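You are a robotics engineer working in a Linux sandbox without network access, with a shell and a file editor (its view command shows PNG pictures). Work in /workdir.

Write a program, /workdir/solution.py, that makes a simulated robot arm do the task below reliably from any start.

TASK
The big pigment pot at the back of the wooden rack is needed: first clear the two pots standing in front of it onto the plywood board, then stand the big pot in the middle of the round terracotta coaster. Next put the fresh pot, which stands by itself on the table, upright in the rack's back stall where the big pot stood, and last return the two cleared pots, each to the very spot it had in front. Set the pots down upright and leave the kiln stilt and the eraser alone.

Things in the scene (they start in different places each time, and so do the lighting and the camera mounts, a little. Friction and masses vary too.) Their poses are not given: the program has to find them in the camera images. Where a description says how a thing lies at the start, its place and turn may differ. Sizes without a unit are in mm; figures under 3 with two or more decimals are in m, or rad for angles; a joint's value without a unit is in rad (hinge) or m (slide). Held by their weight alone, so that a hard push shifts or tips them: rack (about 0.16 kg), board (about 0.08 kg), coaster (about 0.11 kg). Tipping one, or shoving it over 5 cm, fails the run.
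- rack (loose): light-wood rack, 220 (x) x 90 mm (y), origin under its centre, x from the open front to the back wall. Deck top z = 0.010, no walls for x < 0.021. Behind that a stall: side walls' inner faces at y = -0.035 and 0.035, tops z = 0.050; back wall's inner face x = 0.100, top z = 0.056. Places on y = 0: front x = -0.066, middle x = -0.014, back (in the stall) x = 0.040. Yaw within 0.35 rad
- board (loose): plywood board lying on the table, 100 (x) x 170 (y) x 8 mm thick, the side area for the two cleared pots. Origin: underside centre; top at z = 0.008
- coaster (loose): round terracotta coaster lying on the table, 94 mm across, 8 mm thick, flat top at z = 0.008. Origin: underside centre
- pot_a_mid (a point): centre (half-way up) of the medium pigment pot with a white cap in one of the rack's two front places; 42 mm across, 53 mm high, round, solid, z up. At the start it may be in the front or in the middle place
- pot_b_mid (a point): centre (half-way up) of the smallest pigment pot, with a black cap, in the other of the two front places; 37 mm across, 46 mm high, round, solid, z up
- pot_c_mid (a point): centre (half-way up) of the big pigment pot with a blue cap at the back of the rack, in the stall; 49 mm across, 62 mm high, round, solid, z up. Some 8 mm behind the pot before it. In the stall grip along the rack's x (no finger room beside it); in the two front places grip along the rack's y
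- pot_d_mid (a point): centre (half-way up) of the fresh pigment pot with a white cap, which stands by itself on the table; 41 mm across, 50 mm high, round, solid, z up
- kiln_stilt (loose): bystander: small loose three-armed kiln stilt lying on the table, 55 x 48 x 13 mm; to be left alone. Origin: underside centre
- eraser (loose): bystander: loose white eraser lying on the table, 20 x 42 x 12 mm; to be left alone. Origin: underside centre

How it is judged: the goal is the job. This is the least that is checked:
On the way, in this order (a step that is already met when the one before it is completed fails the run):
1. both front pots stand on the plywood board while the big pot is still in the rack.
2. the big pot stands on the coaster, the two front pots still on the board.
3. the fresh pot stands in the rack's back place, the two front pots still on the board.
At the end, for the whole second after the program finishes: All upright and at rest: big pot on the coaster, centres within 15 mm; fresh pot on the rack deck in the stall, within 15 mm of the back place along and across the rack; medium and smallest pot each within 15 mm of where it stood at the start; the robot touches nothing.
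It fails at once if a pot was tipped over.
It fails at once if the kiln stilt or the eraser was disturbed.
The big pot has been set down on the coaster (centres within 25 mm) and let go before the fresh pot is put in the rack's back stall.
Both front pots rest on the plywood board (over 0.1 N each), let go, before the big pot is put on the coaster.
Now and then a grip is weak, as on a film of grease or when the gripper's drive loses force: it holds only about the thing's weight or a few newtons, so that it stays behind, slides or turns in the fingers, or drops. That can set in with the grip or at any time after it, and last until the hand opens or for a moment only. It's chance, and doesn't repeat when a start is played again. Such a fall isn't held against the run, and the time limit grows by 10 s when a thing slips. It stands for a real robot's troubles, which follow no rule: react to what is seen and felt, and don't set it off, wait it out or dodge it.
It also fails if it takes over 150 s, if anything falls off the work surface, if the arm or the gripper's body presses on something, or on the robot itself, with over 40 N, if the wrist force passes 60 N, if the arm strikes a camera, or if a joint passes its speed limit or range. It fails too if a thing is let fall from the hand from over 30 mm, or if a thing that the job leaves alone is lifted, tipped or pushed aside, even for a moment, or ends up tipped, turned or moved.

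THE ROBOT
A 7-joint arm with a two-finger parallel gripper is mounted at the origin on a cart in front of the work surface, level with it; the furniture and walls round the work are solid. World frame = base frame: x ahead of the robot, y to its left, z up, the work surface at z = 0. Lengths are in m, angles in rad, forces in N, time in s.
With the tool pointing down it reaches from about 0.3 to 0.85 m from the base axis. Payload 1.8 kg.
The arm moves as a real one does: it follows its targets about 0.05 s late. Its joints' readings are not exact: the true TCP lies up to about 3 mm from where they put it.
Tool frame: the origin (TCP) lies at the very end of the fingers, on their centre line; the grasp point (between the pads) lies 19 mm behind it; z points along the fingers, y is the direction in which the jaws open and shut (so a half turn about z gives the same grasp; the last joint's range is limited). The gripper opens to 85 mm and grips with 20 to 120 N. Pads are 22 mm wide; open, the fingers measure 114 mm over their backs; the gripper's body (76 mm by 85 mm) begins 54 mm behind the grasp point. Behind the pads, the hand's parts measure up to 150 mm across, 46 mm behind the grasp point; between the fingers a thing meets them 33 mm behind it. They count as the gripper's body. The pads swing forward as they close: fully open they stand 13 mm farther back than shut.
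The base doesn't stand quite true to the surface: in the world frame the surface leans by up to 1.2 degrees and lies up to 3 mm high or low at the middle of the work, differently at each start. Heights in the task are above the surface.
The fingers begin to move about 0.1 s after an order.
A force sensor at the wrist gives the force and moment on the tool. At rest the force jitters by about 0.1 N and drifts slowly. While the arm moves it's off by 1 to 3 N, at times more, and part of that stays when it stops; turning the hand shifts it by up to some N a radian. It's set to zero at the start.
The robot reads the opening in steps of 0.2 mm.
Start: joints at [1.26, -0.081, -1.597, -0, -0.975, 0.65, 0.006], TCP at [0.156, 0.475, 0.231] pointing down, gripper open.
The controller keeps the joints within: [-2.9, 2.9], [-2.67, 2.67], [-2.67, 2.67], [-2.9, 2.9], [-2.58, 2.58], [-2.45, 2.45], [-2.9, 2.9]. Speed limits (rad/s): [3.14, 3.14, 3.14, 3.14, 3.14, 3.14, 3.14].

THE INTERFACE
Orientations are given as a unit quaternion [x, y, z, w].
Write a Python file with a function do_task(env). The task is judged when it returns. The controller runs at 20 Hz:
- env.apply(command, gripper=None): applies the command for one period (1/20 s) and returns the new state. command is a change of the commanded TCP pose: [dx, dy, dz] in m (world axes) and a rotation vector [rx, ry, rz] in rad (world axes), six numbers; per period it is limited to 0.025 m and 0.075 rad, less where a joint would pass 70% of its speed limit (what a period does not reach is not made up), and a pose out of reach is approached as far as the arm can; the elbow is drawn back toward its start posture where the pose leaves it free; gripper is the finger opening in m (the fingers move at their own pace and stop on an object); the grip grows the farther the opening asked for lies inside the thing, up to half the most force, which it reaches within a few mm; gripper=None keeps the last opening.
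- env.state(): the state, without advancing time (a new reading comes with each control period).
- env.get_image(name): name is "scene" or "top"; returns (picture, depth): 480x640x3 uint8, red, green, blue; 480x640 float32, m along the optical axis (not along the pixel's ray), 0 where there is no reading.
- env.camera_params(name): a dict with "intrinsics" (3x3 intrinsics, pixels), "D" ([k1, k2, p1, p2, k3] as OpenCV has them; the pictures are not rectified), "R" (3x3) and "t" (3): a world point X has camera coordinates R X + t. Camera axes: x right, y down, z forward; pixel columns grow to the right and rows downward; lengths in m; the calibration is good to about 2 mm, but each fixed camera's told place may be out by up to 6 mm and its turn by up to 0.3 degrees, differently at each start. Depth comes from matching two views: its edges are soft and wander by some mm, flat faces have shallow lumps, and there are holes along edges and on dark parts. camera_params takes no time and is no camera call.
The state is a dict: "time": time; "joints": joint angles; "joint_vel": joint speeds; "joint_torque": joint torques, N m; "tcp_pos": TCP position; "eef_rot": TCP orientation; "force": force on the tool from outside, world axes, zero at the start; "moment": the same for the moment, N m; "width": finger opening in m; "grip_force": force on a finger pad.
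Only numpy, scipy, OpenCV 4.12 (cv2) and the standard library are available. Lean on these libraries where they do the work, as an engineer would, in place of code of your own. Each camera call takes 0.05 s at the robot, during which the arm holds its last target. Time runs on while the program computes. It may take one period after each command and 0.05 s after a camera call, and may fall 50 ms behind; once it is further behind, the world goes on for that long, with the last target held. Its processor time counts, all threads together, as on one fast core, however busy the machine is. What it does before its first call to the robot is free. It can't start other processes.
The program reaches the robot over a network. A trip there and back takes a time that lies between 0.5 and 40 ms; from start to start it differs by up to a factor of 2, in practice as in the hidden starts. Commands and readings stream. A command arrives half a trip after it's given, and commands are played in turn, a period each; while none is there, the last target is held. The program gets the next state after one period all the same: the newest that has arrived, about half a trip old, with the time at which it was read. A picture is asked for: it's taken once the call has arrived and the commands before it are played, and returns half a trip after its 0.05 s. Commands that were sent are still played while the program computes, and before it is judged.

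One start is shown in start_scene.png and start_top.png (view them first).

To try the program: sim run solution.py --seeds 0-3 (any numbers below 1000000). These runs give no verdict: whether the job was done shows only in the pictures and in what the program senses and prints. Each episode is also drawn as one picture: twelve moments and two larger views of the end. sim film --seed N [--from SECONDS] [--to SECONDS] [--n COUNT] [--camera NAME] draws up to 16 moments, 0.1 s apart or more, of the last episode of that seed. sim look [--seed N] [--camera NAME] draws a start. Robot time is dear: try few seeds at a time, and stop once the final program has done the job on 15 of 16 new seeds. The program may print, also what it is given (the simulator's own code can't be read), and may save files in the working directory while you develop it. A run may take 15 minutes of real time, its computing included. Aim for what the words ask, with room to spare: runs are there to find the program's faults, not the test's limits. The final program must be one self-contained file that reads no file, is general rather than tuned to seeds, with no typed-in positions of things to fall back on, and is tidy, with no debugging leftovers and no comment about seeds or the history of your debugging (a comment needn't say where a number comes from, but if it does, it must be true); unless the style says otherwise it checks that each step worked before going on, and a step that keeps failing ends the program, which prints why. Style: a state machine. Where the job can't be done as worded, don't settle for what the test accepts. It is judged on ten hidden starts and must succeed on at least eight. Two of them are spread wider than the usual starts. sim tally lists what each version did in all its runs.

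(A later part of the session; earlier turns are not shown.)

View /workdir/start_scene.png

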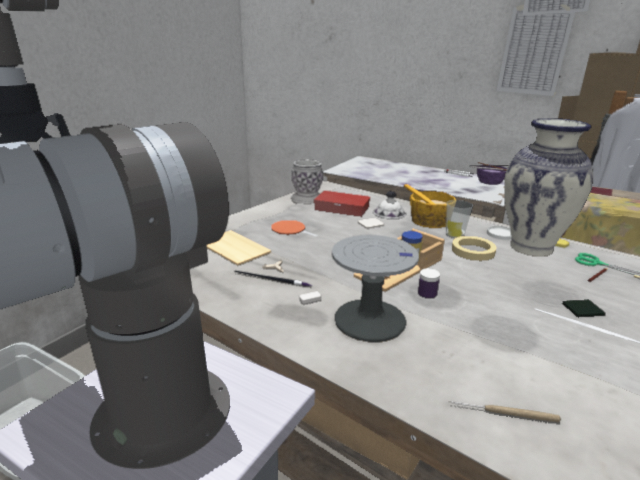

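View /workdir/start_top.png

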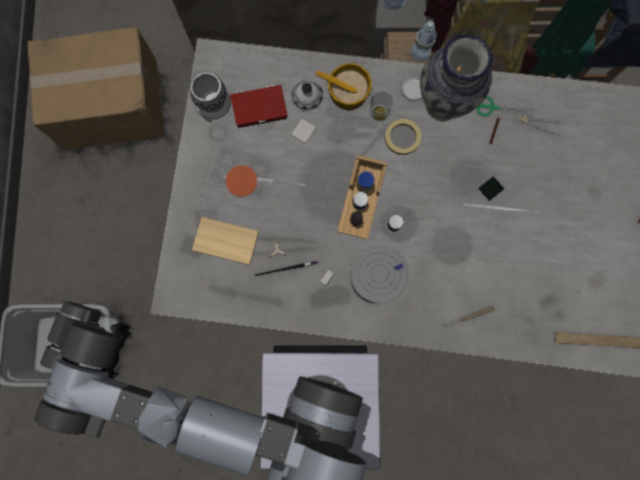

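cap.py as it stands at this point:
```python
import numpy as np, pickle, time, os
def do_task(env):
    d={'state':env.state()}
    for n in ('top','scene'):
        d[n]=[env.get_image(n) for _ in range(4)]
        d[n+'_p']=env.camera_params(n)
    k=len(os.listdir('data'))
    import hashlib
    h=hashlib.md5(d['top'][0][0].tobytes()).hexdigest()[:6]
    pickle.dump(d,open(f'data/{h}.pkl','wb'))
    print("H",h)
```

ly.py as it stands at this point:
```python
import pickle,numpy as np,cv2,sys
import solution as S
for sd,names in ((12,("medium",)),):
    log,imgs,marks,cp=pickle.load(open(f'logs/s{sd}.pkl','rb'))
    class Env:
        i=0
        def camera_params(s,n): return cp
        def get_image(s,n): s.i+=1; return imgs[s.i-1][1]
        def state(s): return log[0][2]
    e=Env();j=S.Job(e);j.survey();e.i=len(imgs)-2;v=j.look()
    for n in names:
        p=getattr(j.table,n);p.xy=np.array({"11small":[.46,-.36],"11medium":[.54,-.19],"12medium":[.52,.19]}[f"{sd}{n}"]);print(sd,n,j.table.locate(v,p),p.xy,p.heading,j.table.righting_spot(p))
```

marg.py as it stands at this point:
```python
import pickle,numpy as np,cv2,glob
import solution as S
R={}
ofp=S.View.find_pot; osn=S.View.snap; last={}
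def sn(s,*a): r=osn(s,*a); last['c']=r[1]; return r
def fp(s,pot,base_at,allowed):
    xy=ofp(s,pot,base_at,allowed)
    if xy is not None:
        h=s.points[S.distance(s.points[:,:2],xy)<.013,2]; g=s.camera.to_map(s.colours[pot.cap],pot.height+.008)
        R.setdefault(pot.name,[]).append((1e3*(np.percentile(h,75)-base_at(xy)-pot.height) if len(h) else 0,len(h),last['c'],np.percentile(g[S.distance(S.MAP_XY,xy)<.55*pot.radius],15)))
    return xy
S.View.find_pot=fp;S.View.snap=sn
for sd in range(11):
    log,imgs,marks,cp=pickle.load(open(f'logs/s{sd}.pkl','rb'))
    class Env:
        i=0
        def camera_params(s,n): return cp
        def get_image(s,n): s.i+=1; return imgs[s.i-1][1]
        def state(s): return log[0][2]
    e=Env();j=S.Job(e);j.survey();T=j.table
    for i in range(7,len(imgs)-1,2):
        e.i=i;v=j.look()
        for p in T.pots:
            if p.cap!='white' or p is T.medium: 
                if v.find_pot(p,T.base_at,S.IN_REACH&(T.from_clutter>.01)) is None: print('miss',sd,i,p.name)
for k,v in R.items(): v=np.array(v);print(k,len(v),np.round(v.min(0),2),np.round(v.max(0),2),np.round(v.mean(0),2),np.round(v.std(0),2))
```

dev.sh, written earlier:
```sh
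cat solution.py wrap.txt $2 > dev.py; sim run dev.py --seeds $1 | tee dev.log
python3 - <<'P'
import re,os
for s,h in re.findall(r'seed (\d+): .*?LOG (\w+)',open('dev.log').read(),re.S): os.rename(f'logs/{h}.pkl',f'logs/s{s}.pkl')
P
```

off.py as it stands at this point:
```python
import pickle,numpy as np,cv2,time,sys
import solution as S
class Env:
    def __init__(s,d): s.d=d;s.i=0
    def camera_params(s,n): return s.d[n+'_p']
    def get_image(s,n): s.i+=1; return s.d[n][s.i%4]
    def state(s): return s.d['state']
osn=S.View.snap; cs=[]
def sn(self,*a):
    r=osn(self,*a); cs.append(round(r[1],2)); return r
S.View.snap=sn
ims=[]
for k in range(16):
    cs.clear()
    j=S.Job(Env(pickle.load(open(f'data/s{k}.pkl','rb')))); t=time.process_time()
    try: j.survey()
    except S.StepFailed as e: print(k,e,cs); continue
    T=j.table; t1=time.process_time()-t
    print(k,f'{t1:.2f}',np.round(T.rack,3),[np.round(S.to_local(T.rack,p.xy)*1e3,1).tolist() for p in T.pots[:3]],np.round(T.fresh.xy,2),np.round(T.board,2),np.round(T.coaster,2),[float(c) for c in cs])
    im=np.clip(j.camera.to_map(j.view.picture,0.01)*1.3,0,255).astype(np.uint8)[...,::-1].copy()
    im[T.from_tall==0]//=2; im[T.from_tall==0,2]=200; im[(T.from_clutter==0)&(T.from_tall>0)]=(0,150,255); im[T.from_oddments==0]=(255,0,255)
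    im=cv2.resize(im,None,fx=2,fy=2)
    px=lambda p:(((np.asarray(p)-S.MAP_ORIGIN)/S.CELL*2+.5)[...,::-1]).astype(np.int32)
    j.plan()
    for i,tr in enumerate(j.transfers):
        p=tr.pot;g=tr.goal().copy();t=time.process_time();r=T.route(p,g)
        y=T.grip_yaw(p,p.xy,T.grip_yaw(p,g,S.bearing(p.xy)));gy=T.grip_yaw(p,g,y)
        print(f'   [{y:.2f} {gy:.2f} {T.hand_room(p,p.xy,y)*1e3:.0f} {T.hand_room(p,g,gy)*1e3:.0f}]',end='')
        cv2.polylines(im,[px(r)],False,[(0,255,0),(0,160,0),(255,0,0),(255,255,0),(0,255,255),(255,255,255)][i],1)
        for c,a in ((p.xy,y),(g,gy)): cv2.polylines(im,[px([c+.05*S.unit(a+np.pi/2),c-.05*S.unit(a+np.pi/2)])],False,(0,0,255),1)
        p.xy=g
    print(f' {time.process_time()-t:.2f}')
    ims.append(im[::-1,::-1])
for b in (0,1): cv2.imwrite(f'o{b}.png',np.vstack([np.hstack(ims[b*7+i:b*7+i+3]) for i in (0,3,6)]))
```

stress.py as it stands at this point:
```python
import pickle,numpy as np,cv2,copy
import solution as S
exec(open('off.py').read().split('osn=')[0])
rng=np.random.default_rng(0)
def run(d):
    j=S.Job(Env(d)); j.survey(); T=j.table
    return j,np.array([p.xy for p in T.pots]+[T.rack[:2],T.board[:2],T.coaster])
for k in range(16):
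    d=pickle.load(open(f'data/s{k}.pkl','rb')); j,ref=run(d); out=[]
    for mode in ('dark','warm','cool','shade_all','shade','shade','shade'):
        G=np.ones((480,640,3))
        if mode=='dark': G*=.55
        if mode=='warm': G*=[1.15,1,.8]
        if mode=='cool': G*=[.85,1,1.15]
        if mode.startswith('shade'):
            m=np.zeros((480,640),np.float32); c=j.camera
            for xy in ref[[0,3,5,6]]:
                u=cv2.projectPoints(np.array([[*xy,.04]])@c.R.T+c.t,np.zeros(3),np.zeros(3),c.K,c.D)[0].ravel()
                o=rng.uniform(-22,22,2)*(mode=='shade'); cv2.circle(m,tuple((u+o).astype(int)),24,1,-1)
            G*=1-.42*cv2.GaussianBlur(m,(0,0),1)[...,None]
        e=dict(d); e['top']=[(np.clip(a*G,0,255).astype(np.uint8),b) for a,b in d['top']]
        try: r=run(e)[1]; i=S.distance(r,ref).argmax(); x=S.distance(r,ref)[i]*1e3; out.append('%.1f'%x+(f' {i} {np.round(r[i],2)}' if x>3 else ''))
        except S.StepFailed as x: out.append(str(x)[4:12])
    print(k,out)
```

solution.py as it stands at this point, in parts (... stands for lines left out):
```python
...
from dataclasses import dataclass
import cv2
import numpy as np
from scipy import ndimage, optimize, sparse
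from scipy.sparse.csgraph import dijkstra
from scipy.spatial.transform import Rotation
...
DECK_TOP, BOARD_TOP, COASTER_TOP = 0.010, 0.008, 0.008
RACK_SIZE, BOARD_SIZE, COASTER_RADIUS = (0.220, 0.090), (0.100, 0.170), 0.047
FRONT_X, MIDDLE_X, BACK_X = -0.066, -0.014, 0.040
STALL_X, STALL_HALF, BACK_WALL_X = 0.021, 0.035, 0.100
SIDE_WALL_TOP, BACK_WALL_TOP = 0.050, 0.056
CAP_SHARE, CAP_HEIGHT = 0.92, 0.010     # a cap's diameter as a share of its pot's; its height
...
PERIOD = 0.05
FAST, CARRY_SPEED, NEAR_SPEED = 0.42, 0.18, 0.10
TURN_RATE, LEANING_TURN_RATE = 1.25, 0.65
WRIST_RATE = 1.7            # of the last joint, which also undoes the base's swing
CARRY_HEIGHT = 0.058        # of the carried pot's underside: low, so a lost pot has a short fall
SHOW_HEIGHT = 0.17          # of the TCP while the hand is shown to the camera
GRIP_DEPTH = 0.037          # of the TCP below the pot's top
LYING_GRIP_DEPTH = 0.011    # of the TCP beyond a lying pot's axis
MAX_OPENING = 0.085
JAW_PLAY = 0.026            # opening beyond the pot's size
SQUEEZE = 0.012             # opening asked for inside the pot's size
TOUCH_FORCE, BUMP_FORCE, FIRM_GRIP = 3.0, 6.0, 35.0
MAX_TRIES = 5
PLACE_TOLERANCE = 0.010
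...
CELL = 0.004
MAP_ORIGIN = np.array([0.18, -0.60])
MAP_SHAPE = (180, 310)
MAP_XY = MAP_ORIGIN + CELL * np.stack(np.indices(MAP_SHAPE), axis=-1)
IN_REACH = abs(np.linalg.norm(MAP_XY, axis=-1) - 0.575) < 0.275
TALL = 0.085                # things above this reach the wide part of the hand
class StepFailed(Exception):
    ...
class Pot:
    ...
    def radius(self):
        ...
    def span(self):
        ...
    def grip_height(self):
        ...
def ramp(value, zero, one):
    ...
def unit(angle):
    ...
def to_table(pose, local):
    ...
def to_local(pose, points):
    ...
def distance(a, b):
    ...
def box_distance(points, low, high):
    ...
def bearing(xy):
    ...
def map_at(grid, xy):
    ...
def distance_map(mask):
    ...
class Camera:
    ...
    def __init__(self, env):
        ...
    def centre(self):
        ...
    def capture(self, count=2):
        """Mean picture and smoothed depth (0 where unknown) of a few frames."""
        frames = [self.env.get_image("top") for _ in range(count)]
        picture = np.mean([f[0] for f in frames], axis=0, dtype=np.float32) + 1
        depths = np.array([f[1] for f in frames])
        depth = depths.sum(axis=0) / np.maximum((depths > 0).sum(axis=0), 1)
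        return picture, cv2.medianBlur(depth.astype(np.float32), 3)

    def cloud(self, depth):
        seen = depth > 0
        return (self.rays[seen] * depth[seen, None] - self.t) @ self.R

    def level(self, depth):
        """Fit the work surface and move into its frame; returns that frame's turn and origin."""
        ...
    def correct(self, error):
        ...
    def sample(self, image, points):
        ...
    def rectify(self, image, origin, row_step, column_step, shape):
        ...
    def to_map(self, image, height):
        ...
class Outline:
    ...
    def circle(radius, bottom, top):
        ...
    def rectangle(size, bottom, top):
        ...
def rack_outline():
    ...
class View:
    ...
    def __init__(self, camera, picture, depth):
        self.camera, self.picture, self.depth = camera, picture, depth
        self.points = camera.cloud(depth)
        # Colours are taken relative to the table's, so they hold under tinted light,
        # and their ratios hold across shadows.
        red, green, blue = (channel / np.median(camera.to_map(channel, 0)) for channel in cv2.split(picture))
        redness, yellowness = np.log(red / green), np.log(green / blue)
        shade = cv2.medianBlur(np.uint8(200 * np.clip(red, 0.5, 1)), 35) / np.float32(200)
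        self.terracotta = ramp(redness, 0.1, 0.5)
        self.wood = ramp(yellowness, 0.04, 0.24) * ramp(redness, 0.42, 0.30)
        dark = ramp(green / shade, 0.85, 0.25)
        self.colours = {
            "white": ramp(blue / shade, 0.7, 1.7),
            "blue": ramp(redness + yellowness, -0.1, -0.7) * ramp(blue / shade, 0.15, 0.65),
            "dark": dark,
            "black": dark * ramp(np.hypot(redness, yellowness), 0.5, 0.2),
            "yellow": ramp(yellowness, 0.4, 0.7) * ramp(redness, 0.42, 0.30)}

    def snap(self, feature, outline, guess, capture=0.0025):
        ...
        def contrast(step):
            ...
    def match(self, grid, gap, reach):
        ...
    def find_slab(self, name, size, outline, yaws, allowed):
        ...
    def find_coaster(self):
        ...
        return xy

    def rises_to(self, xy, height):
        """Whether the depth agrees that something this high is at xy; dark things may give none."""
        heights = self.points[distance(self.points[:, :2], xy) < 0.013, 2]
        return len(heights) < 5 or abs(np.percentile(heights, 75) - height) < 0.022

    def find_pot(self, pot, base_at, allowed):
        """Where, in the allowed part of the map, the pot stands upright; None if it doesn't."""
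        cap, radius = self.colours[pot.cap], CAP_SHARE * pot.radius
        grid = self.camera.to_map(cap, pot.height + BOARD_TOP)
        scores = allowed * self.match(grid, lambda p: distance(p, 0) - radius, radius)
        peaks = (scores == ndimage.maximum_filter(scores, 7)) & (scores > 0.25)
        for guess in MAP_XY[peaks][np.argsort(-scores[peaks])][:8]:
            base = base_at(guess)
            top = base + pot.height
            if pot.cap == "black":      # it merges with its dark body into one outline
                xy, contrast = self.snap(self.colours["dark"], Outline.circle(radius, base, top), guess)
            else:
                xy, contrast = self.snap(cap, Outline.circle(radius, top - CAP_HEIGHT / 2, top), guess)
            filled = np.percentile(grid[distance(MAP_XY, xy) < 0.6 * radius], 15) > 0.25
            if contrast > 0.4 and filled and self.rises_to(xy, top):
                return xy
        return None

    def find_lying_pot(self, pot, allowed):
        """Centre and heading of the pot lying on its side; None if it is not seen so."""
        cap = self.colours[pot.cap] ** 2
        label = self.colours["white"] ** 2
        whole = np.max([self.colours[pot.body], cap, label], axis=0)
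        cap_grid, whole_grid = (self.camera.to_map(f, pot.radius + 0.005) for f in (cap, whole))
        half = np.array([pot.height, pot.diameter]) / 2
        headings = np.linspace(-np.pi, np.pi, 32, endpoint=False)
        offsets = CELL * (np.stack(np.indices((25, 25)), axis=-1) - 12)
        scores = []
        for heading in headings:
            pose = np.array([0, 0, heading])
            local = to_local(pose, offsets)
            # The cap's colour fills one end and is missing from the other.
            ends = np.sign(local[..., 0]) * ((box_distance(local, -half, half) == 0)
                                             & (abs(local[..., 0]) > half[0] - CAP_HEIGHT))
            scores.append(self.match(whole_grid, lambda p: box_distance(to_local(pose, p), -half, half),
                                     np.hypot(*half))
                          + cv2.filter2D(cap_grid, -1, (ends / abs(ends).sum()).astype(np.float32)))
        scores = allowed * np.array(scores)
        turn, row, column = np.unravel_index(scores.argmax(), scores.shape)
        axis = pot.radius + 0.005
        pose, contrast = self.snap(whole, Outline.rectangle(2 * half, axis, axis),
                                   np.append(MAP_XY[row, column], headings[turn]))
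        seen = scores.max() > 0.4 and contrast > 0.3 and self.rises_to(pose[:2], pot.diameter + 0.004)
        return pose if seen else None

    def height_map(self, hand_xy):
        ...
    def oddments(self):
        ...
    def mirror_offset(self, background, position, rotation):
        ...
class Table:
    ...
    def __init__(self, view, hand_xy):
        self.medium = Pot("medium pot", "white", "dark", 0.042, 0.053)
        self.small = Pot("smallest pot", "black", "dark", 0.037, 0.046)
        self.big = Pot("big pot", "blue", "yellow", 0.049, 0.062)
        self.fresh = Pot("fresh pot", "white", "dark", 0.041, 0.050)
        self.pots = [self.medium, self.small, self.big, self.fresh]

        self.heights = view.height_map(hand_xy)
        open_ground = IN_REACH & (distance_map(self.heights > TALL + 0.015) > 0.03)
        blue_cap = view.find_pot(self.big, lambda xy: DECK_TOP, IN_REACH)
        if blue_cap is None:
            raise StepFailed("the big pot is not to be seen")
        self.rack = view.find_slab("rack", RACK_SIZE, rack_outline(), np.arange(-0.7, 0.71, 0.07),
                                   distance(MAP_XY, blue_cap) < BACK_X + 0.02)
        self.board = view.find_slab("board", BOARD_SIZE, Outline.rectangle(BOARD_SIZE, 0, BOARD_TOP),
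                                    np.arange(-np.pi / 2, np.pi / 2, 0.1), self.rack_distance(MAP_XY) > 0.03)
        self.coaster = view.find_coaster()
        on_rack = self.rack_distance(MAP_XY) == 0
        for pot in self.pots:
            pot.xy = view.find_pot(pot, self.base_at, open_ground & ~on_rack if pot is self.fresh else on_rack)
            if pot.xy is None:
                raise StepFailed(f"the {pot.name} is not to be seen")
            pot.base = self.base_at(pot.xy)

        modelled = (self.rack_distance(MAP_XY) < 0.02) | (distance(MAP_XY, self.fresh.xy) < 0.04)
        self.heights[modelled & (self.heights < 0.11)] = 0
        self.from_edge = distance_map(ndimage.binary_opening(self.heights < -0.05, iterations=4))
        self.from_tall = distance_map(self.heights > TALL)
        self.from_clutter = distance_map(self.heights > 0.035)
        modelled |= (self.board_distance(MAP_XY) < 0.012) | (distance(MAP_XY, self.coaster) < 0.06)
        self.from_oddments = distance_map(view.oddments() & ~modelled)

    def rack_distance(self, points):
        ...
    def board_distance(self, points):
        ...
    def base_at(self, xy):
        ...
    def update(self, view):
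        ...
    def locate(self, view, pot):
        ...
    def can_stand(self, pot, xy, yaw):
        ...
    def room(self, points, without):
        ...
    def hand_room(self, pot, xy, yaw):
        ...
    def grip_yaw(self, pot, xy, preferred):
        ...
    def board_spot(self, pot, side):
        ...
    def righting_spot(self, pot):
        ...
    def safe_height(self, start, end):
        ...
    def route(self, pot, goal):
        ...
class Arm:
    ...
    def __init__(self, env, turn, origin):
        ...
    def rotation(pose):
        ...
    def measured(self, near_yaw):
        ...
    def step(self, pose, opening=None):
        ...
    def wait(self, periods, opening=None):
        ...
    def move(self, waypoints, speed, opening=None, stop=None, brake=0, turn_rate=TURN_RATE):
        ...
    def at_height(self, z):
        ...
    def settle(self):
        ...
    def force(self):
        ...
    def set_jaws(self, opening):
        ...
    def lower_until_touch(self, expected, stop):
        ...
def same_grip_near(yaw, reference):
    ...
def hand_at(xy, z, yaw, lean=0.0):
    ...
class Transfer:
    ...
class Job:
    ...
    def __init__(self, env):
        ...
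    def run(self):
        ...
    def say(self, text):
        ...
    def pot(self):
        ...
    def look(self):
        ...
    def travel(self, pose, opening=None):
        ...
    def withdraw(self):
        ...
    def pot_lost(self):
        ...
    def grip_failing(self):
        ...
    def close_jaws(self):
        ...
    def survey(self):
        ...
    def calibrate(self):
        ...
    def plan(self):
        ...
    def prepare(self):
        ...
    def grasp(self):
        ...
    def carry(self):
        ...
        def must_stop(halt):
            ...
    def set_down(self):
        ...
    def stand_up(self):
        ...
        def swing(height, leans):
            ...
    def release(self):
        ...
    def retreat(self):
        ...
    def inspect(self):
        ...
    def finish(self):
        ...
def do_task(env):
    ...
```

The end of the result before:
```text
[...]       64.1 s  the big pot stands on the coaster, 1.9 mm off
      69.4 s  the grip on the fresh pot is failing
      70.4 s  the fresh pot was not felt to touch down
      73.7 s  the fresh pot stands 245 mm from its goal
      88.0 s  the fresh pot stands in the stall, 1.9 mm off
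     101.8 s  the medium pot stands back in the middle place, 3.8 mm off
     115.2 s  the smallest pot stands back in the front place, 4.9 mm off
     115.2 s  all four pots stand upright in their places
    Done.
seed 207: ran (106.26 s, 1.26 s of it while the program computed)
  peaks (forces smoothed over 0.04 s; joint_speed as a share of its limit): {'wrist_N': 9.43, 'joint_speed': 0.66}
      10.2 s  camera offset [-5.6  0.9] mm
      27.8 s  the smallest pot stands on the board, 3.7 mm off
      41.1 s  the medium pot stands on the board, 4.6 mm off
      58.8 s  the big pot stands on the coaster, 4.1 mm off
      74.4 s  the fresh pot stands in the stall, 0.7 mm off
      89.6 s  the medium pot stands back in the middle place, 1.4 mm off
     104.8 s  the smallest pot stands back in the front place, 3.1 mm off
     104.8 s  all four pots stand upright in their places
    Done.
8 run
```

```bash
cd /workdir; sim run cap.py --seeds 205 > cap.log; mv data/$(grep -o 'H [0-9a-f]*' cap.log | cut -c3-).pkl data/s205.pkl; cat > dbg.py <<'E'
import pickle,numpy as np,cv2,types,sys
src=open('solution.py').read().replace("            if contrast > 0.4 and filled","            h=self.points[distance(self.points[:, :2], xy) < 0.013, 2];print(pot.name,xy,contrast,filled,np.percentile(h,75),top)\n            if contrast > 0.4 and filled").replace("        blue_cap = view","        global OG,HH,VV;OG=open_ground;HH=self.heights.copy();VV=view\n        blue_cap = view")
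S=types.ModuleType('S');sys.modules['S']=S;exec(src,S.__dict__)
exec(open('off.py').read().split('osn=')[0].replace('import solution as S',''))
d=pickle.load(open('data/s205.pkl','rb'));j=S.Job(Env(d))
try:j.survey()
except Exception as e:print(e)
m=lambda x:cv2.resize(np.clip(x,0,255).astype(np.uint8)[::-1,::-1],None,fx=3,fy=3)
g=lambda x:m(np.dstack([x]*3))
cv2.imwrite('o.png',np.vstack([np.hstack([m(j.camera.to_map(S.VV.picture,.05)[...,::-1]*1.4),g(S.OG*255)]),np.hstack([g(S.HH*2000),g(255*j.camera.to_map(S.VV.colours['white'],.058))])]))
E
python3 dbg.py
```

View /workdir/o.png

```text
big pot [ 0.64955029 -0.03633301] 0.9268028736114502 True 0.07034281944358028 0.072
medium pot [ 0.59570383 -0.02421461] 0.8110315203666687 True 0.057744772782246274 0.063
smallest pot [ 0.54758105 -0.00885352] 0.8102295398712158 True 0.051275404100145076 0.056
big pot [ 0.64955029 -0.03633301] 0.9268028736114502 True 0.07034281944358028 0.072
fresh pot [0.24975833 0.57756386] 0.4992043673992157 True -0.7337043064122256 0.05
fresh pot [0.27021832 0.44341663] 0.27226755023002625 True -0.0010099200041176139 0.05
the fresh pot is not to be seen
```

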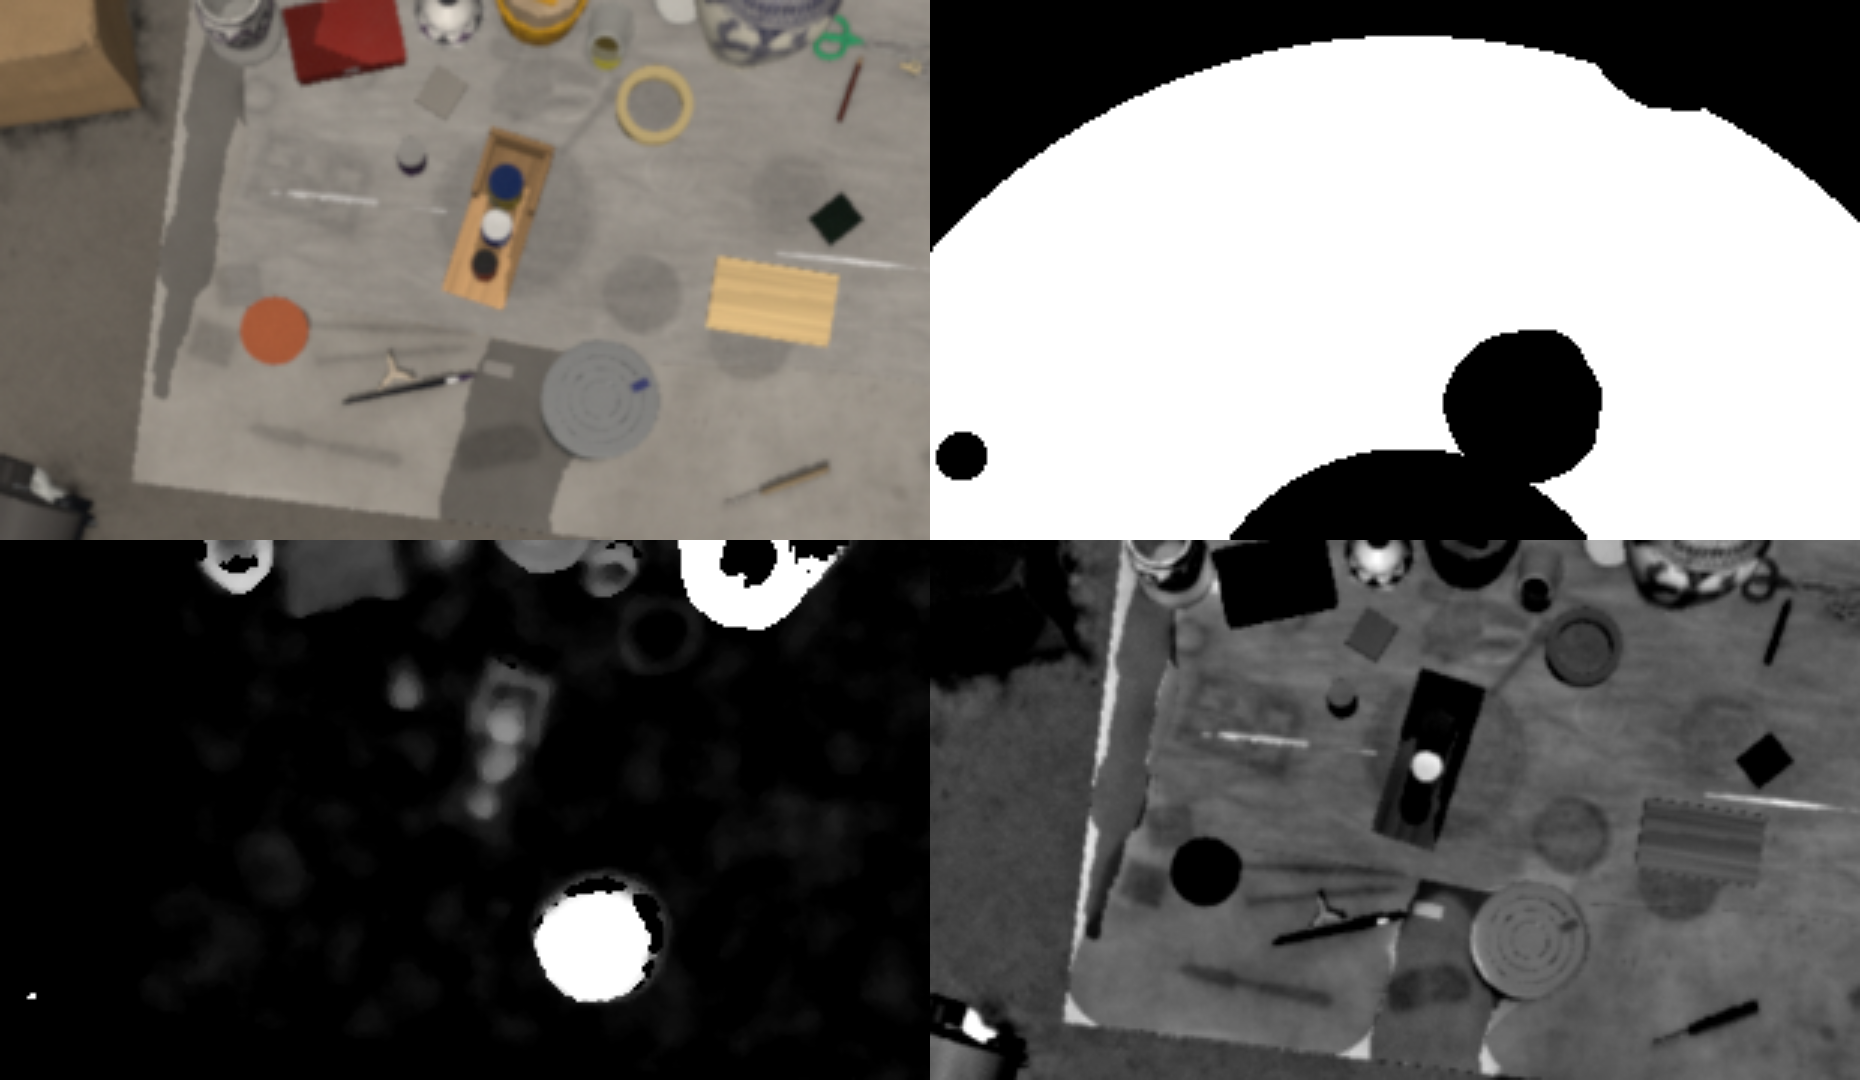

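```bash
cd /workdir; python3 - <<'E'
s=open('solution.py').read()
def rep(a,b):
    global s
    assert s.count(a)==1,(a,s.count(a)); s=s.replace(a,b)
def between(a,b,new):
    global s
    i=s.index(a); j=s.index(b,i); s=s[:i]+new+s[j:]
rep('''            "dark": dark,
''','''            "pale": ramp(green / shade, 0.3, 0.8) * ramp(np.hypot(redness, yellowness), 0.35, 0.12),
            "dark": dark,
''')
rep('''    def cloud(self, depth):''','''    def heights(self, depth):
        """Height of what each pixel sees, 0 where unknown."""
        return np.float32(np.where(depth > 0, self.centre[2] + depth * (self.rays @ self.R[:, 2]), 0))

    def cloud(self, depth):''')
between("    def find_pot(","    def find_lying_pot(",'''    def discs(self, image, pot, allowed):
        """The likeliest places, best first, at which the image shows a disc like the pot's cap."""
        radius = CAP_SHARE * pot.radius
        scores = allowed * self.match(self.camera.to_map(image, pot.height + BOARD_TOP),
                                      lambda p: distance(p, 0) - radius, radius)
        peaks = (scores == ndimage.maximum_filter(scores, 7)) & (scores > 0.25)
        return MAP_XY[peaks][np.argsort(-scores[peaks])][:8]

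    def fills(self, feature, xy, top, radius):
        """The level that the feature reaches nearly all over a disc."""
        return np.percentile(self.camera.to_map(feature, top)[distance(MAP_XY, xy) < radius], 15)

    def find_pot(self, pot, base_at, allowed):
        """Where, in the allowed part of the map, the pot stands upright; None if it doesn't."""
        cap, radius = self.colours[pot.cap], CAP_SHARE * pot.radius
        for guess in self.discs(cap, pot, allowed):
            base = base_at(guess)
            top = base + pot.height
            if pot.cap == "black":      # it merges with its dark body into one outline
                xy, contrast = self.snap(self.colours["dark"], Outline.circle(radius, base, top), guess)
            else:
                xy, contrast = self.snap(cap, Outline.circle(radius, top - CAP_HEIGHT / 2, top), guess)
            if contrast > 0.4 and self.fills(cap, xy, top, 0.6 * radius) > 0.25 and self.rises_to(xy, top):
                return xy
        return self.find_shaded_pot(pot, base_at, allowed) if pot.cap == "white" else None

    def find_shaded_pot(self, pot, base_at, allowed):
        """A white cap in shadow is as grey as the table: find it by its height and its edge."""
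        pale, radius = self.colours["pale"], CAP_SHARE * pot.radius
        heights = self.camera.heights(self.depth)
        for xy in self.discs(pale * ramp(heights, 0.012, 0.035) * (heights < TALL), pot, allowed):
            top = base_at(xy) + pot.height
            for capture in (0.006, 0.0025):
                xy, contrast = self.snap(pale, Outline.circle(radius, top - CAP_HEIGHT, top), xy, capture)
            if contrast > 0.15 and self.fills(pale, xy, top, 0.8 * radius) > 0.6 and self.rises_to(xy, top):
                return xy
        return None

''')
open('solution.py','w').write(s)
E
cat > st2.py <<'E'
import pickle,numpy as np,cv2
import solution as S
exec(open('off.py').read().split('osn=')[0])
used=[];o=S.View.find_shaded_pot
def f(s,p,*a): used.append(p.name[0]); return o(s,p,*a)
S.View.find_shaded_pot=f
def run(d):
    j=S.Job(Env(d)); j.survey(); return j,np.array([p.xy for p in j.table.pots])
for k in [*range(16),205]:
    d=pickle.load(open(f'data/s{k}.pkl','rb')); j,ref=run(d); out=[]
    if k==205: print(ref); break
    for g in (.75,.62,.52):
        e=dict(d);c=j.camera;m=np.zeros((480,640),np.float32)
        for xy,z in ((ref[0],.063),(ref[3],.05)):
            u=cv2.projectPoints(np.array([[*xy,z]])@c.R.T+c.t,np.zeros(3),np.zeros(3),c.K,c.D)[0].ravel();cv2.circle(m,tuple((u*16).astype(int)),int(7.2*16),1,-1,cv2.LINE_8,4)
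        G=1-(1-g)*cv2.GaussianBlur(m,(0,0),.7)[...,None];e['top']=[((a*G).astype(np.uint8),b) for a,b in d['top']];used.clear()
        try: out.append((np.round(S.distance(run(e)[1],ref)[[0,3]]*1e3,1).tolist(),''.join(used)))
        except S.StepFailed as x: out.append(str(x)[4:12])
    print(k,out)
E
python3 st2.py; python3 stress.py; python3 ly.py
```

```text
0 [([0.9, 2.0], 'f'), ([1.3, 1.8], 'f'), ([0.6, 2.7], 'mf')]
1 [([0.1, 1.6], 'f'), ([0.9, 1.3], 'mf'), ([0.8, 1.9], 'mf')]
2 [([0.1, 2.8], 'f'), ([0.4, 2.2], 'f'), ([0.3, 3.6], 'mf')]
3 [([0.1, 1.6], 'f'), ([1.3, 1.7], 'mf'), ([1.5, 2.1], 'mf')]
4 [([0.5, 0.8], ''), ([0.3, 1.9], 'mf'), ([0.2, 1.6], 'mf')]
5 [([0.4, 0.3], ''), ([0.3, 0.9], 'mf'), ([0.5, 1.4], 'mf')]
6 [([0.3, 1.1], 'f'), ([0.6, 0.6], 'mf'), ([0.6, 2.5], 'mf')]
7 [([0.7, 0.4], 'f'), ([0.5, 0.5], 'mf'), ([0.5, 0.5], 'mf')]
8 [([0.5, 1.9], 'f'), ([0.4, 0.7], 'mf'), ([0.2, 1.9], 'mf')]
9 [([0.7, 1.4], 'f'), ([0.1, 0.3], 'mf'), ([0.2, 1.2], 'mf')]
10 [([0.3, 0.9], 'f'), ([0.6, 0.8], 'mf'), 'fresh po']
11 [([0.4, 0.3], 'f'), ([1.1, 0.1], 'f'), ([0.4, 501.5], 'mf')]
12 [([0.1, 1.1], 'f'), ([0.2, 0.7], 'mf'), ([0.4, 2.4], 'mf')]
13 [([0.6, 0.9], 'f'), ([0.3, 0.8], 'mf'), ([0.4, 1.4], 'mf')]
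14 [([0.4, 1.0], 'f'), ([0.8, 0.9], 'mf'), ([0.8, 1.7], 'mf')]
15 [([0.8, 1.1], 'f'), ([0.2, 0.7], 'mf'), ([0.9, 2.4], 'mf')]
[[ 0.59570383 -0.02421461]
 [ 0.54758105 -0.00885352]
 [ 0.64955029 -0.03633301]
 [ 0.69666687  0.09096667]]
0 ['0.1', '0.1', '0.2', '0.6', '0.9', '0.4', '0.6']
1 ['0.1', '0.1', '0.1', '0.6', '0.8', '0.8', '0.3']
2 ['0.1', '0.1', '0.1', '0.4', '1.2', '0.8', '1.7']
3 ['0.2', '0.2', '0.2', '0.9', '1.0', '0.9', '1.0']
4 ['0.2', '0.1', '0.1', '0.5', '1.5', '1.2', '1.4']
5 ['0.2', '0.2', '0.1', '0.5', '1.0', '1.0', '0.8']
6 ['0.1', '0.1', '0.1', '1.3', '1.0', '1.1', '0.9']
7 ['0.1', '0.1', '0.1', '0.6', '0.6', '0.7', '1.0']
8 ['0.2', '0.1', '0.1', '0.9', '0.5', '1.4', '1.1']
9 ['0.1', '0.2', '0.2', '0.5', '1.5', '0.7', '107.2 0 [ 0.7  -0.09]']
10 ['0.2', '0.2', '0.1', '0.4', '0.5', '1.0', '0.7']
11 ['0.1', '0.3', '0.1', '0.4', '0.9', '0.6', '0.6']
12 ['0.2', '0.1', '0.2', '0.2', '0.8', '0.7', '0.5']
13 ['0.1', '0.1', '0.1', '0.4', '0.5', '0.3', '0.5']
14 ['0.2', '0.1', '0.1', '0.2', '0.5', '0.5', '0.6']
15 ['0.2', '0.2', '0.2', '0.9', '0.5', '1.2', '0.8']
12 medium True [0.54485565 0.09035828] None [0.492 0.204]
```

```bash
cd /workdir; python3 - <<'E'
s=open('solution.py').read()
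def rep(a,b):
    global s
    assert s.count(a)==1,(a,s.count(a)); s=s.replace(a,b)
def between(a,b,new):
    global s
    i=s.index(a); j=s.index(b,i); s=s[:i]+new+s[j:]
rep("find it by its height and its edge.","find it by its height and the dark body below it.")
rep("            if contrast > 0.15 and self.fills(pale, xy, top, 0.8 * radius) > 0.6 and self.rises_to(xy, top):",
'''            flank = xy + pot.radius * unit(bearing(self.camera.centre[:2] - xy) + np.linspace(-0.8, 0.8, 9))
            body = np.max([self.camera.sample(self.colours["dark"], np.c_[flank, np.full(9, top - down)])
                           for down in (0.02, 0.03, 0.04)], axis=0).mean()
            if (contrast > 0.12 and body > 0.4 and self.fills(pale, xy, top, 0.8 * radius) > 0.5
                    and self.rises_to(xy, top)):''')
between("        on_rack = self.rack_distance(MAP_XY) == 0","            if pot.xy is None",'''        in_row = box_distance(to_local(self.rack, MAP_XY), [FRONT_X, 0], [BACK_X, 0]) < 0.02
        open_ground &= self.rack_distance(MAP_XY) > 0.01
        for pot in self.pots:
            pot.xy = view.find_pot(pot, self.base_at, open_ground if pot is self.fresh else in_row)
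''')
open('solution.py','w').write(s)
E
python3 st2.py; python3 stress.py | grep -v "^[0-9]* \[\('[0-2].[0-9]',\? \?\)*\]"
cat > fp.py <<'E'
# false positives of the shaded pass: search everywhere except on the real white pots
import pickle,numpy as np
import solution as S
exec(open('off.py').read().split('osn=')[0])
for k in [*range(16),205]:
    j=S.Job(Env(pickle.load(open(f'data/s{k}.pkl','rb'))));j.survey();T=j.table
    free=S.IN_REACH&(T.from_clutter>.01)
    for p in T.pots: free&=S.distance(S.MAP_XY,p.xy)>p.radius+.01
    print(k,[j.view.find_pot(p,T.base_at,free) for p in T.pots],[j.view.find_lying_pot(p,free) for p in T.pots])
E
python3 fp.py
```

```text
0 [([0.9, 2.0], 'f'), ([1.3, 1.8], 'f'), ([0.6, 2.7], 'mf')]
1 [([0.1, 1.6], 'f'), ([0.9, 1.3], 'mf'), ([0.8, 1.9], 'mf')]
2 [([0.1, 2.8], 'f'), ([0.4, 2.2], 'f'), ([0.3, 3.6], 'mf')]
3 [([0.1, 1.6], 'f'), ([1.3, 1.7], 'mf'), ([1.5, 2.1], 'mf')]
4 [([0.5, 0.8], ''), ([0.3, 1.9], 'mf'), ([0.2, 1.6], 'mf')]
5 [([0.4, 0.3], ''), ([0.3, 0.9], 'mf'), ([0.5, 1.4], 'mf')]
6 [([0.3, 1.1], 'f'), ([0.6, 0.6], 'mf'), ([0.6, 2.5], 'mf')]
7 [([0.7, 0.4], 'f'), ([0.5, 0.5], 'mf'), ([0.5, 0.5], 'mf')]
8 [([0.5, 1.9], 'f'), ([0.4, 0.7], 'mf'), ([0.2, 1.9], 'mf')]
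9 [([0.7, 1.4], 'f'), ([0.1, 0.3], 'mf'), ([0.2, 1.2], 'mf')]
10 [([0.3, 0.9], 'f'), ([0.6, 0.8], 'mf'), 'fresh po']
11 [([0.4, 0.3], 'f'), ([1.1, 0.1], 'f'), 'fresh po']
12 [([0.1, 1.1], 'f'), ([0.2, 0.7], 'mf'), ([0.4, 2.4], 'mf')]
13 [([0.6, 0.9], 'f'), ([0.3, 0.8], 'mf'), ([0.4, 1.4], 'mf')]
14 [([0.4, 1.0], 'f'), ([0.8, 0.9], 'mf'), ([0.8, 1.7], 'mf')]
15 [([0.8, 1.1], 'f'), ([0.2, 0.7], 'mf'), ([0.9, 2.4], 'mf')]
[[ 0.59570383 -0.02421461]
 [ 0.54758105 -0.00885352]
 [ 0.64955029 -0.03633301]
 [ 0.69666687  0.09096667]]
9 ['0.1', '0.2', '0.2', '0.5', '1.5', '0.7', '107.2 0 [ 0.7  -0.09]']
0 [None, None, None, None] [None, None, None, None]
1 [None, None, None, None] [None, None, None, None]
2 [None, None, None, None] [None, None, array([ 0.63669072, -0.08099535,  2.60196171]), None]
3 [None, None, None, None] [None, None, None, None]
4 [None, None, None, None] [None, None, None, None]
5 [None, None, None, None] [None, None, None, None]
6 [None, None, None, None] [None, None, None, None]
7 [None, None, None, None] [None, None, None, None]
8 [None, None, None, None] [None, None, None, None]
9 [None, None, None, None] [None, None, None, None]
10 [None, None, None, None] [None, None, None, None]
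11 [array([0.85840906, 0.03699939]), None, None, None] [None, None, None, None]
12 [None, None, None, None] [None, None, None, None]
13 [None, None, None, None] [None, None, None, None]
14 [None, None, None, None] [None, None, None, None]
15 [None, None, None, None] [None, None, None, None]
205 [None, None, None, None] [None, None, None, None]
```

```bash
cd /workdir; python3 - <<'E'
s=open('solution.py').read()
def rep(a,b):
    global s
    assert s.count(a)==1,(a,s.count(a)); s=s.replace(a,b)
rep("        dark = ramp(green / shade, 0.85, 0.25)\n","        dark, tint = ramp(green / shade, 0.85, 0.25), np.hypot(redness, yellowness)\n")
rep('"white": ramp(blue / shade, 0.7, 1.7),','"white": ramp(blue / shade, 0.7, 1.7) * ramp(tint, 0.6, 0.3),')
rep("ramp(green / shade, 0.3, 0.8) * ramp(np.hypot(redness, yellowness), 0.35, 0.12)","ramp(green / shade, 0.25, 0.72) * ramp(tint, 0.35, 0.12)")
rep("dark * ramp(np.hypot(redness, yellowness), 0.5, 0.2)","dark * ramp(tint, 0.5, 0.2)")
rep("                    and self.rises_to(xy, top)):","                    and self.rises_to(xy, top) and map_at(1.0 * allowed, xy)[0] > 0.5):")
open('solution.py','w').write(s)
E
python3 st2.py | grep -v "^[0-9]* \[\((\[[0-3].[0-9], [0-3].[0-9]\], '[mf]*'),\? \?\)*\]$"; python3 stress.py | grep -v "^[0-9]* \[\('[0-2].[0-9]',\? \?\)*\]"; python3 fp.py | grep array; python3 marg.py
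python3 - <<'E'
import pickle,numpy as np,solution as S
log,imgs,marks,cp=pickle.load(open('logs/s12.pkl','rb'))
class Env:
    i=0
    def camera_params(s,n): return cp
    def get_image(s,n): s.i+=1; return imgs[s.i-1][1]
    def state(s): return log[0][2]
e=Env();j=S.Job(e);j.survey();p=j.table.medium;p.xy=np.array([.52,.2])
for i in (7,9,11): e.i=i;print(j.table.locate(j.look(),p),p.xy,p.heading)
E
```

```text
[[ 0.59570383 -0.02421461]
 [ 0.54758105 -0.00885352]
 [ 0.64955029 -0.03633301]
 [ 0.69625533  0.09067799]]
2 [None, None, None, None] [None, None, array([ 0.63663558, -0.08109091,  2.59921914]), None]
big pot 90 [-9.24 56.    0.92  1.  ] [ 5.63 88.    0.95  1.  ] [-0.91 67.69  0.94  1.  ] [3.23 6.79 0.01 0.  ]
medium pot 79 [-11.26  51.     0.71   0.73] [ 2.63 92.    0.85  1.  ] [-4.98 65.97  0.79  0.86] [3.56 7.04 0.04 0.05]
smallest pot 79 [-12.43  58.     0.68   0.6 ] [ 1.39 94.    0.86  0.88] [-5.82 72.77  0.81  0.8 ] [3.47 9.08 0.04 0.07]
fresh pot 11 [-9.81 56.    0.62  0.72] [ 0.77 78.    0.83  1.  ] [-3.38 67.36  0.71  0.85] [3.22 6.97 0.06 0.09]
True [0.52635324 0.29151356] 1.6995594378526682
True [0.52791835 0.27892024] 0.4989636558614644
True [0.52637424 0.28250096] None
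```

```bash
cd /workdir; md5sum solution.py; sim run solution.py --seeds 205 > v2.log; sim run solution.py --seeds 300-307 >> v2.log; grep -v 'drawn\|printed\|all four' v2.log | sed 's/(forces smoothed[^)]*)//' | cut -c1-130
```

```text
4ccff3f6fe1be58f8fb060b4bd06245d  solution.py
seed 205: ran (107.07 s, 1.44 s of it while the program computed)
  peaks : {'wrist_N': 8.15, 'joint_speed': 0.7}
      10.2 s  camera offset [-2.4  3.1] mm
      29.6 s  the smallest pot stands on the board, 1.8 mm off
      44.3 s  the medium pot stands on the board, 2.5 mm off
      60.3 s  the big pot stands on the coaster, 3.7 mm off
      75.8 s  the fresh pot stands in the stall, 2.3 mm off
      90.3 s  the medium pot stands back in the middle place, 3.2 mm off
     105.5 s  the smallest pot stands back in the front place, 2.7 mm off
    Done.
1 run
seed 300: ran (22.08 s, 0.41 s of it while the program computed)
  peaks : {'wrist_N': 1.36, 'joint_speed': 0.7}
    Stopped: the camera cannot make out the hand.
seed 301: ran (108.76 s, 1.31 s of it while the program computed)
  peaks : {'wrist_N': 8.25, 'joint_speed': 0.67}
      10.4 s  camera offset [-5.  -5.1] mm
      29.2 s  the medium pot stands on the board, 4.1 mm off
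      43.8 s  the smallest pot stands on the board, 5.9 mm off
      61.0 s  the big pot stands on the coaster, 1.7 mm off
      76.2 s  the fresh pot stands in the stall, 2.4 mm off
      92.6 s  the smallest pot stands back in the middle place, 1.8 mm off
     107.2 s  the medium pot stands back in the front place, 1.8 mm off
    Done.
seed 302: ran (99.52 s, 1.33 s of it while the program computed)
  peaks : {'wrist_N': 9.37, 'joint_speed': 0.7}
      10.0 s  camera offset [ 4.2 -2.4] mm
      26.6 s  the smallest pot stands on the board, 1.9 mm off
      42.1 s  the medium pot stands on the board, 3.0 mm off
      58.9 s  the big pot stands on the coaster, 4.5 mm off
      71.5 s  the fresh pot stands in the stall, 3.9 mm off
      84.8 s  the medium pot stands back in the middle place, 1.5 mm off
      98.0 s  the smallest pot stands back in the front place, 1.5 mm off
    Done.
seed 303: ran (103.68 s, 1.27 s of it while the program computed)
  peaks : {'wrist_N': 9.98, 'joint_speed': 0.7}
       9.5 s  camera offset [4.3 1.6] mm
      27.0 s  the medium pot stands on the board, 5.1 mm off
      40.6 s  the smallest pot stands on the board, 6.2 mm off
      56.2 s  the big pot stands on the coaster, 3.8 mm off
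      72.9 s  the fresh pot stands in the stall, 3.3 mm off
      88.4 s  the smallest pot stands back in the middle place, 2.0 mm off
     102.2 s  the medium pot stands back in the front place, 2.3 mm off
    Done.
seed 304: ran (105.41 s, 1.3 s of it while the program computed)
  peaks : {'wrist_N': 8.15, 'joint_speed': 0.69}
       9.5 s  camera offset [-2.8 10.3] mm
      27.1 s  the smallest pot stands on the board, 3.0 mm off
      42.6 s  the medium pot stands on the board, 1.9 mm off
      59.4 s  the big pot stands on the coaster, 5.5 mm off
      75.7 s  the fresh pot stands in the stall, 1.5 mm off
      90.0 s  the medium pot stands back in the middle place, 5.3 mm off
     103.9 s  the smallest pot stands back in the front place, 0.8 mm off
    Done.
seed 305: ran (118.66 s, 1.4 s of it while the program computed)
  peaks : {'wrist_N': 9.4, 'joint_speed': 0.7}
      10.0 s  camera offset [-1.   9.4] mm
      27.7 s  the medium pot stands on the board, 3.6 mm off
      42.0 s  the smallest pot stands on the board, 3.2 mm off
      58.1 s  the big pot stands 155 mm from its goal
      71.8 s  the big pot stands on the coaster, 0.5 mm off
      88.4 s  the fresh pot stands in the stall, 1.5 mm off
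     103.3 s  the smallest pot stands back in the middle place, 2.2 mm off
     117.1 s  the medium pot stands back in the front place, 2.4 mm off
    Done.
seed 306: ran (97.28 s, 1.32 s of it while the program computed)
  peaks : {'wrist_N': 9.85, 'joint_speed': 0.7}
      11.2 s  camera offset [-0.3  5.2] mm
      27.6 s  the medium pot stands on the board, 5.1 mm off
      40.9 s  the smallest pot stands on the board, 5.0 mm off
      55.4 s  the big pot stands on the coaster, 3.6 mm off
      69.0 s  the fresh pot stands in the stall, 1.1 mm off
      82.5 s  the smallest pot stands back in the middle place, 3.1 mm off
      95.8 s  the medium pot stands back in the front place, 2.9 mm off
    Done.
seed 307: ran (104.22 s, 1.3 s of it while the program computed)
  peaks : {'wrist_N': 10.82, 'joint_speed': 0.7}
      10.7 s  camera offset [-0.1 11. ] mm
      27.7 s  the smallest pot stands on the board, 1.8 mm off
      42.3 s  the medium pot stands on the board, 0.9 mm off
      58.0 s  the big pot stands on the coaster, 3.0 mm off
      73.8 s  the fresh pot stands in the stall, 3.9 mm off
      87.7 s  the medium pot stands back in the middle place, 2.4 mm off
     102.7 s  the smallest pot stands back in the front place, 3.5 mm off
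    Done.
8 run
```

```bash
cd /workdir; cat > calonly.txt <<'E'
Job.plan=lambda s:None
E
bash dev.sh 300 calonly.txt; cat > cal.py <<'E'
import pickle,numpy as np,cv2,sys
import solution as S
O=[];F=[]
for sd in sys.argv[1:]:
    log,imgs,marks,cp=pickle.load(open(f'logs/s{sd}.pkl','rb'))
    class Env:
        i=0
        def camera_params(s,n): return cp
        def get_image(s,n): s.i+=1; return imgs[s.i-1][1]
        def state(s): return log[0][2]
    e=Env();j=S.Job(e);j.survey();bg=j.view.picture;A=[];b=[];r=[]
    for i in ((3,5,7,9) if sd=='300' else (3,5)):
        e.i=i;v=j.look();j.arm.state=log[imgs[i][0]-1][2];p=j.arm.measured(0);o,sy=v.mirror_offset(bg,p[:3],j.arm.rotation(p));r.append((round(o*1e3,1),round(float(sy),2)))
        if sd=='300':
            a,c=j.arm.rotation(p).apply([[0,.0005,0],[0,0,-.0005]]);f=lambda im:j.camera.rectify(im,p[:3]-300*a,c,a,(150,601))
            O.append(np.hstack([f(v.picture)[...,::-1]*1.5,f(bg)[...,::-1]*1.5,np.dstack([f(v.picture[...,0]/bg[...,0])*200]*3)]));F.append(cv2.resize(v.picture[80:320,170:490,::-1]*1.4,(450,338)))
    print(sd,r)
if O: cv2.imwrite('o.png',np.clip(np.vstack([np.vstack(O)[:,:1800],np.hstack(F)]),0,255).astype(np.uint8))
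E
python3 cal.py 300 0 1 2 3 4 5 6 7 8 9 10 11 12 13 14
```

View /workdir/o.png

```text
seed 300: ran (22.07 s, 0.39 s of it while the program computed)
  peaks (forces smoothed over 0.04 s; joint_speed as a share of its limit): {'wrist_N': 1.36, 'joint_speed': 0.7}
  printed:
    Stopped: the camera cannot make out the hand.
    LOG ae5834
seed 300 drawn, picture: /workdir/pics/film_60_300.png
1 run
300 [(np.float64(2.8), 0.98), (np.float64(-0.8), 0.69), (np.float64(3.3), 0.95), (np.float64(-3.0), 0.77)]
0 [(np.float64(-1.5), 0.99), (np.float64(-2.0), 0.99)]
1 [(np.float64(-0.2), 0.99), (np.float64(-12.5), 0.98)]
2 [(np.float64(-4.8), 0.99), (np.float64(-2.3), 0.98)]
3 [(np.float64(2.5), 0.99), (np.float64(2.0), 0.98)]
4 [(np.float64(5.2), 0.99), (np.float64(-9.2), 0.99)]
5 [(np.float64(3.3), 0.99), (np.float64(-4.8), 0.98)]
6 [(np.float64(1.2), 0.94), (np.float64(-1.5), 0.96)]
7 [(np.float64(-2.8), 0.99), (np.float64(-3.0), 0.98)]
8 [(np.float64(3.0), 0.99), (np.float64(-2.0), 0.98)]
9 [(np.float64(-6.0), 0.98), (np.float64(-2.3), 0.99)]
10 [(np.float64(0.0), 0.99), (np.float64(-6.8), 0.98)]
11 [(np.float64(9.0), 0.99), (np.float64(-6.5), 0.96)]
12 [(np.float64(-3.0), 0.99), (np.float64(-3.8), 0.97)]
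13 [(np.float64(-3.8), 0.99), (np.float64(-2.8), 0.97)]
14 [(np.float64(-1.8), 0.98), (np.float64(-10.0), 0.97)]
```

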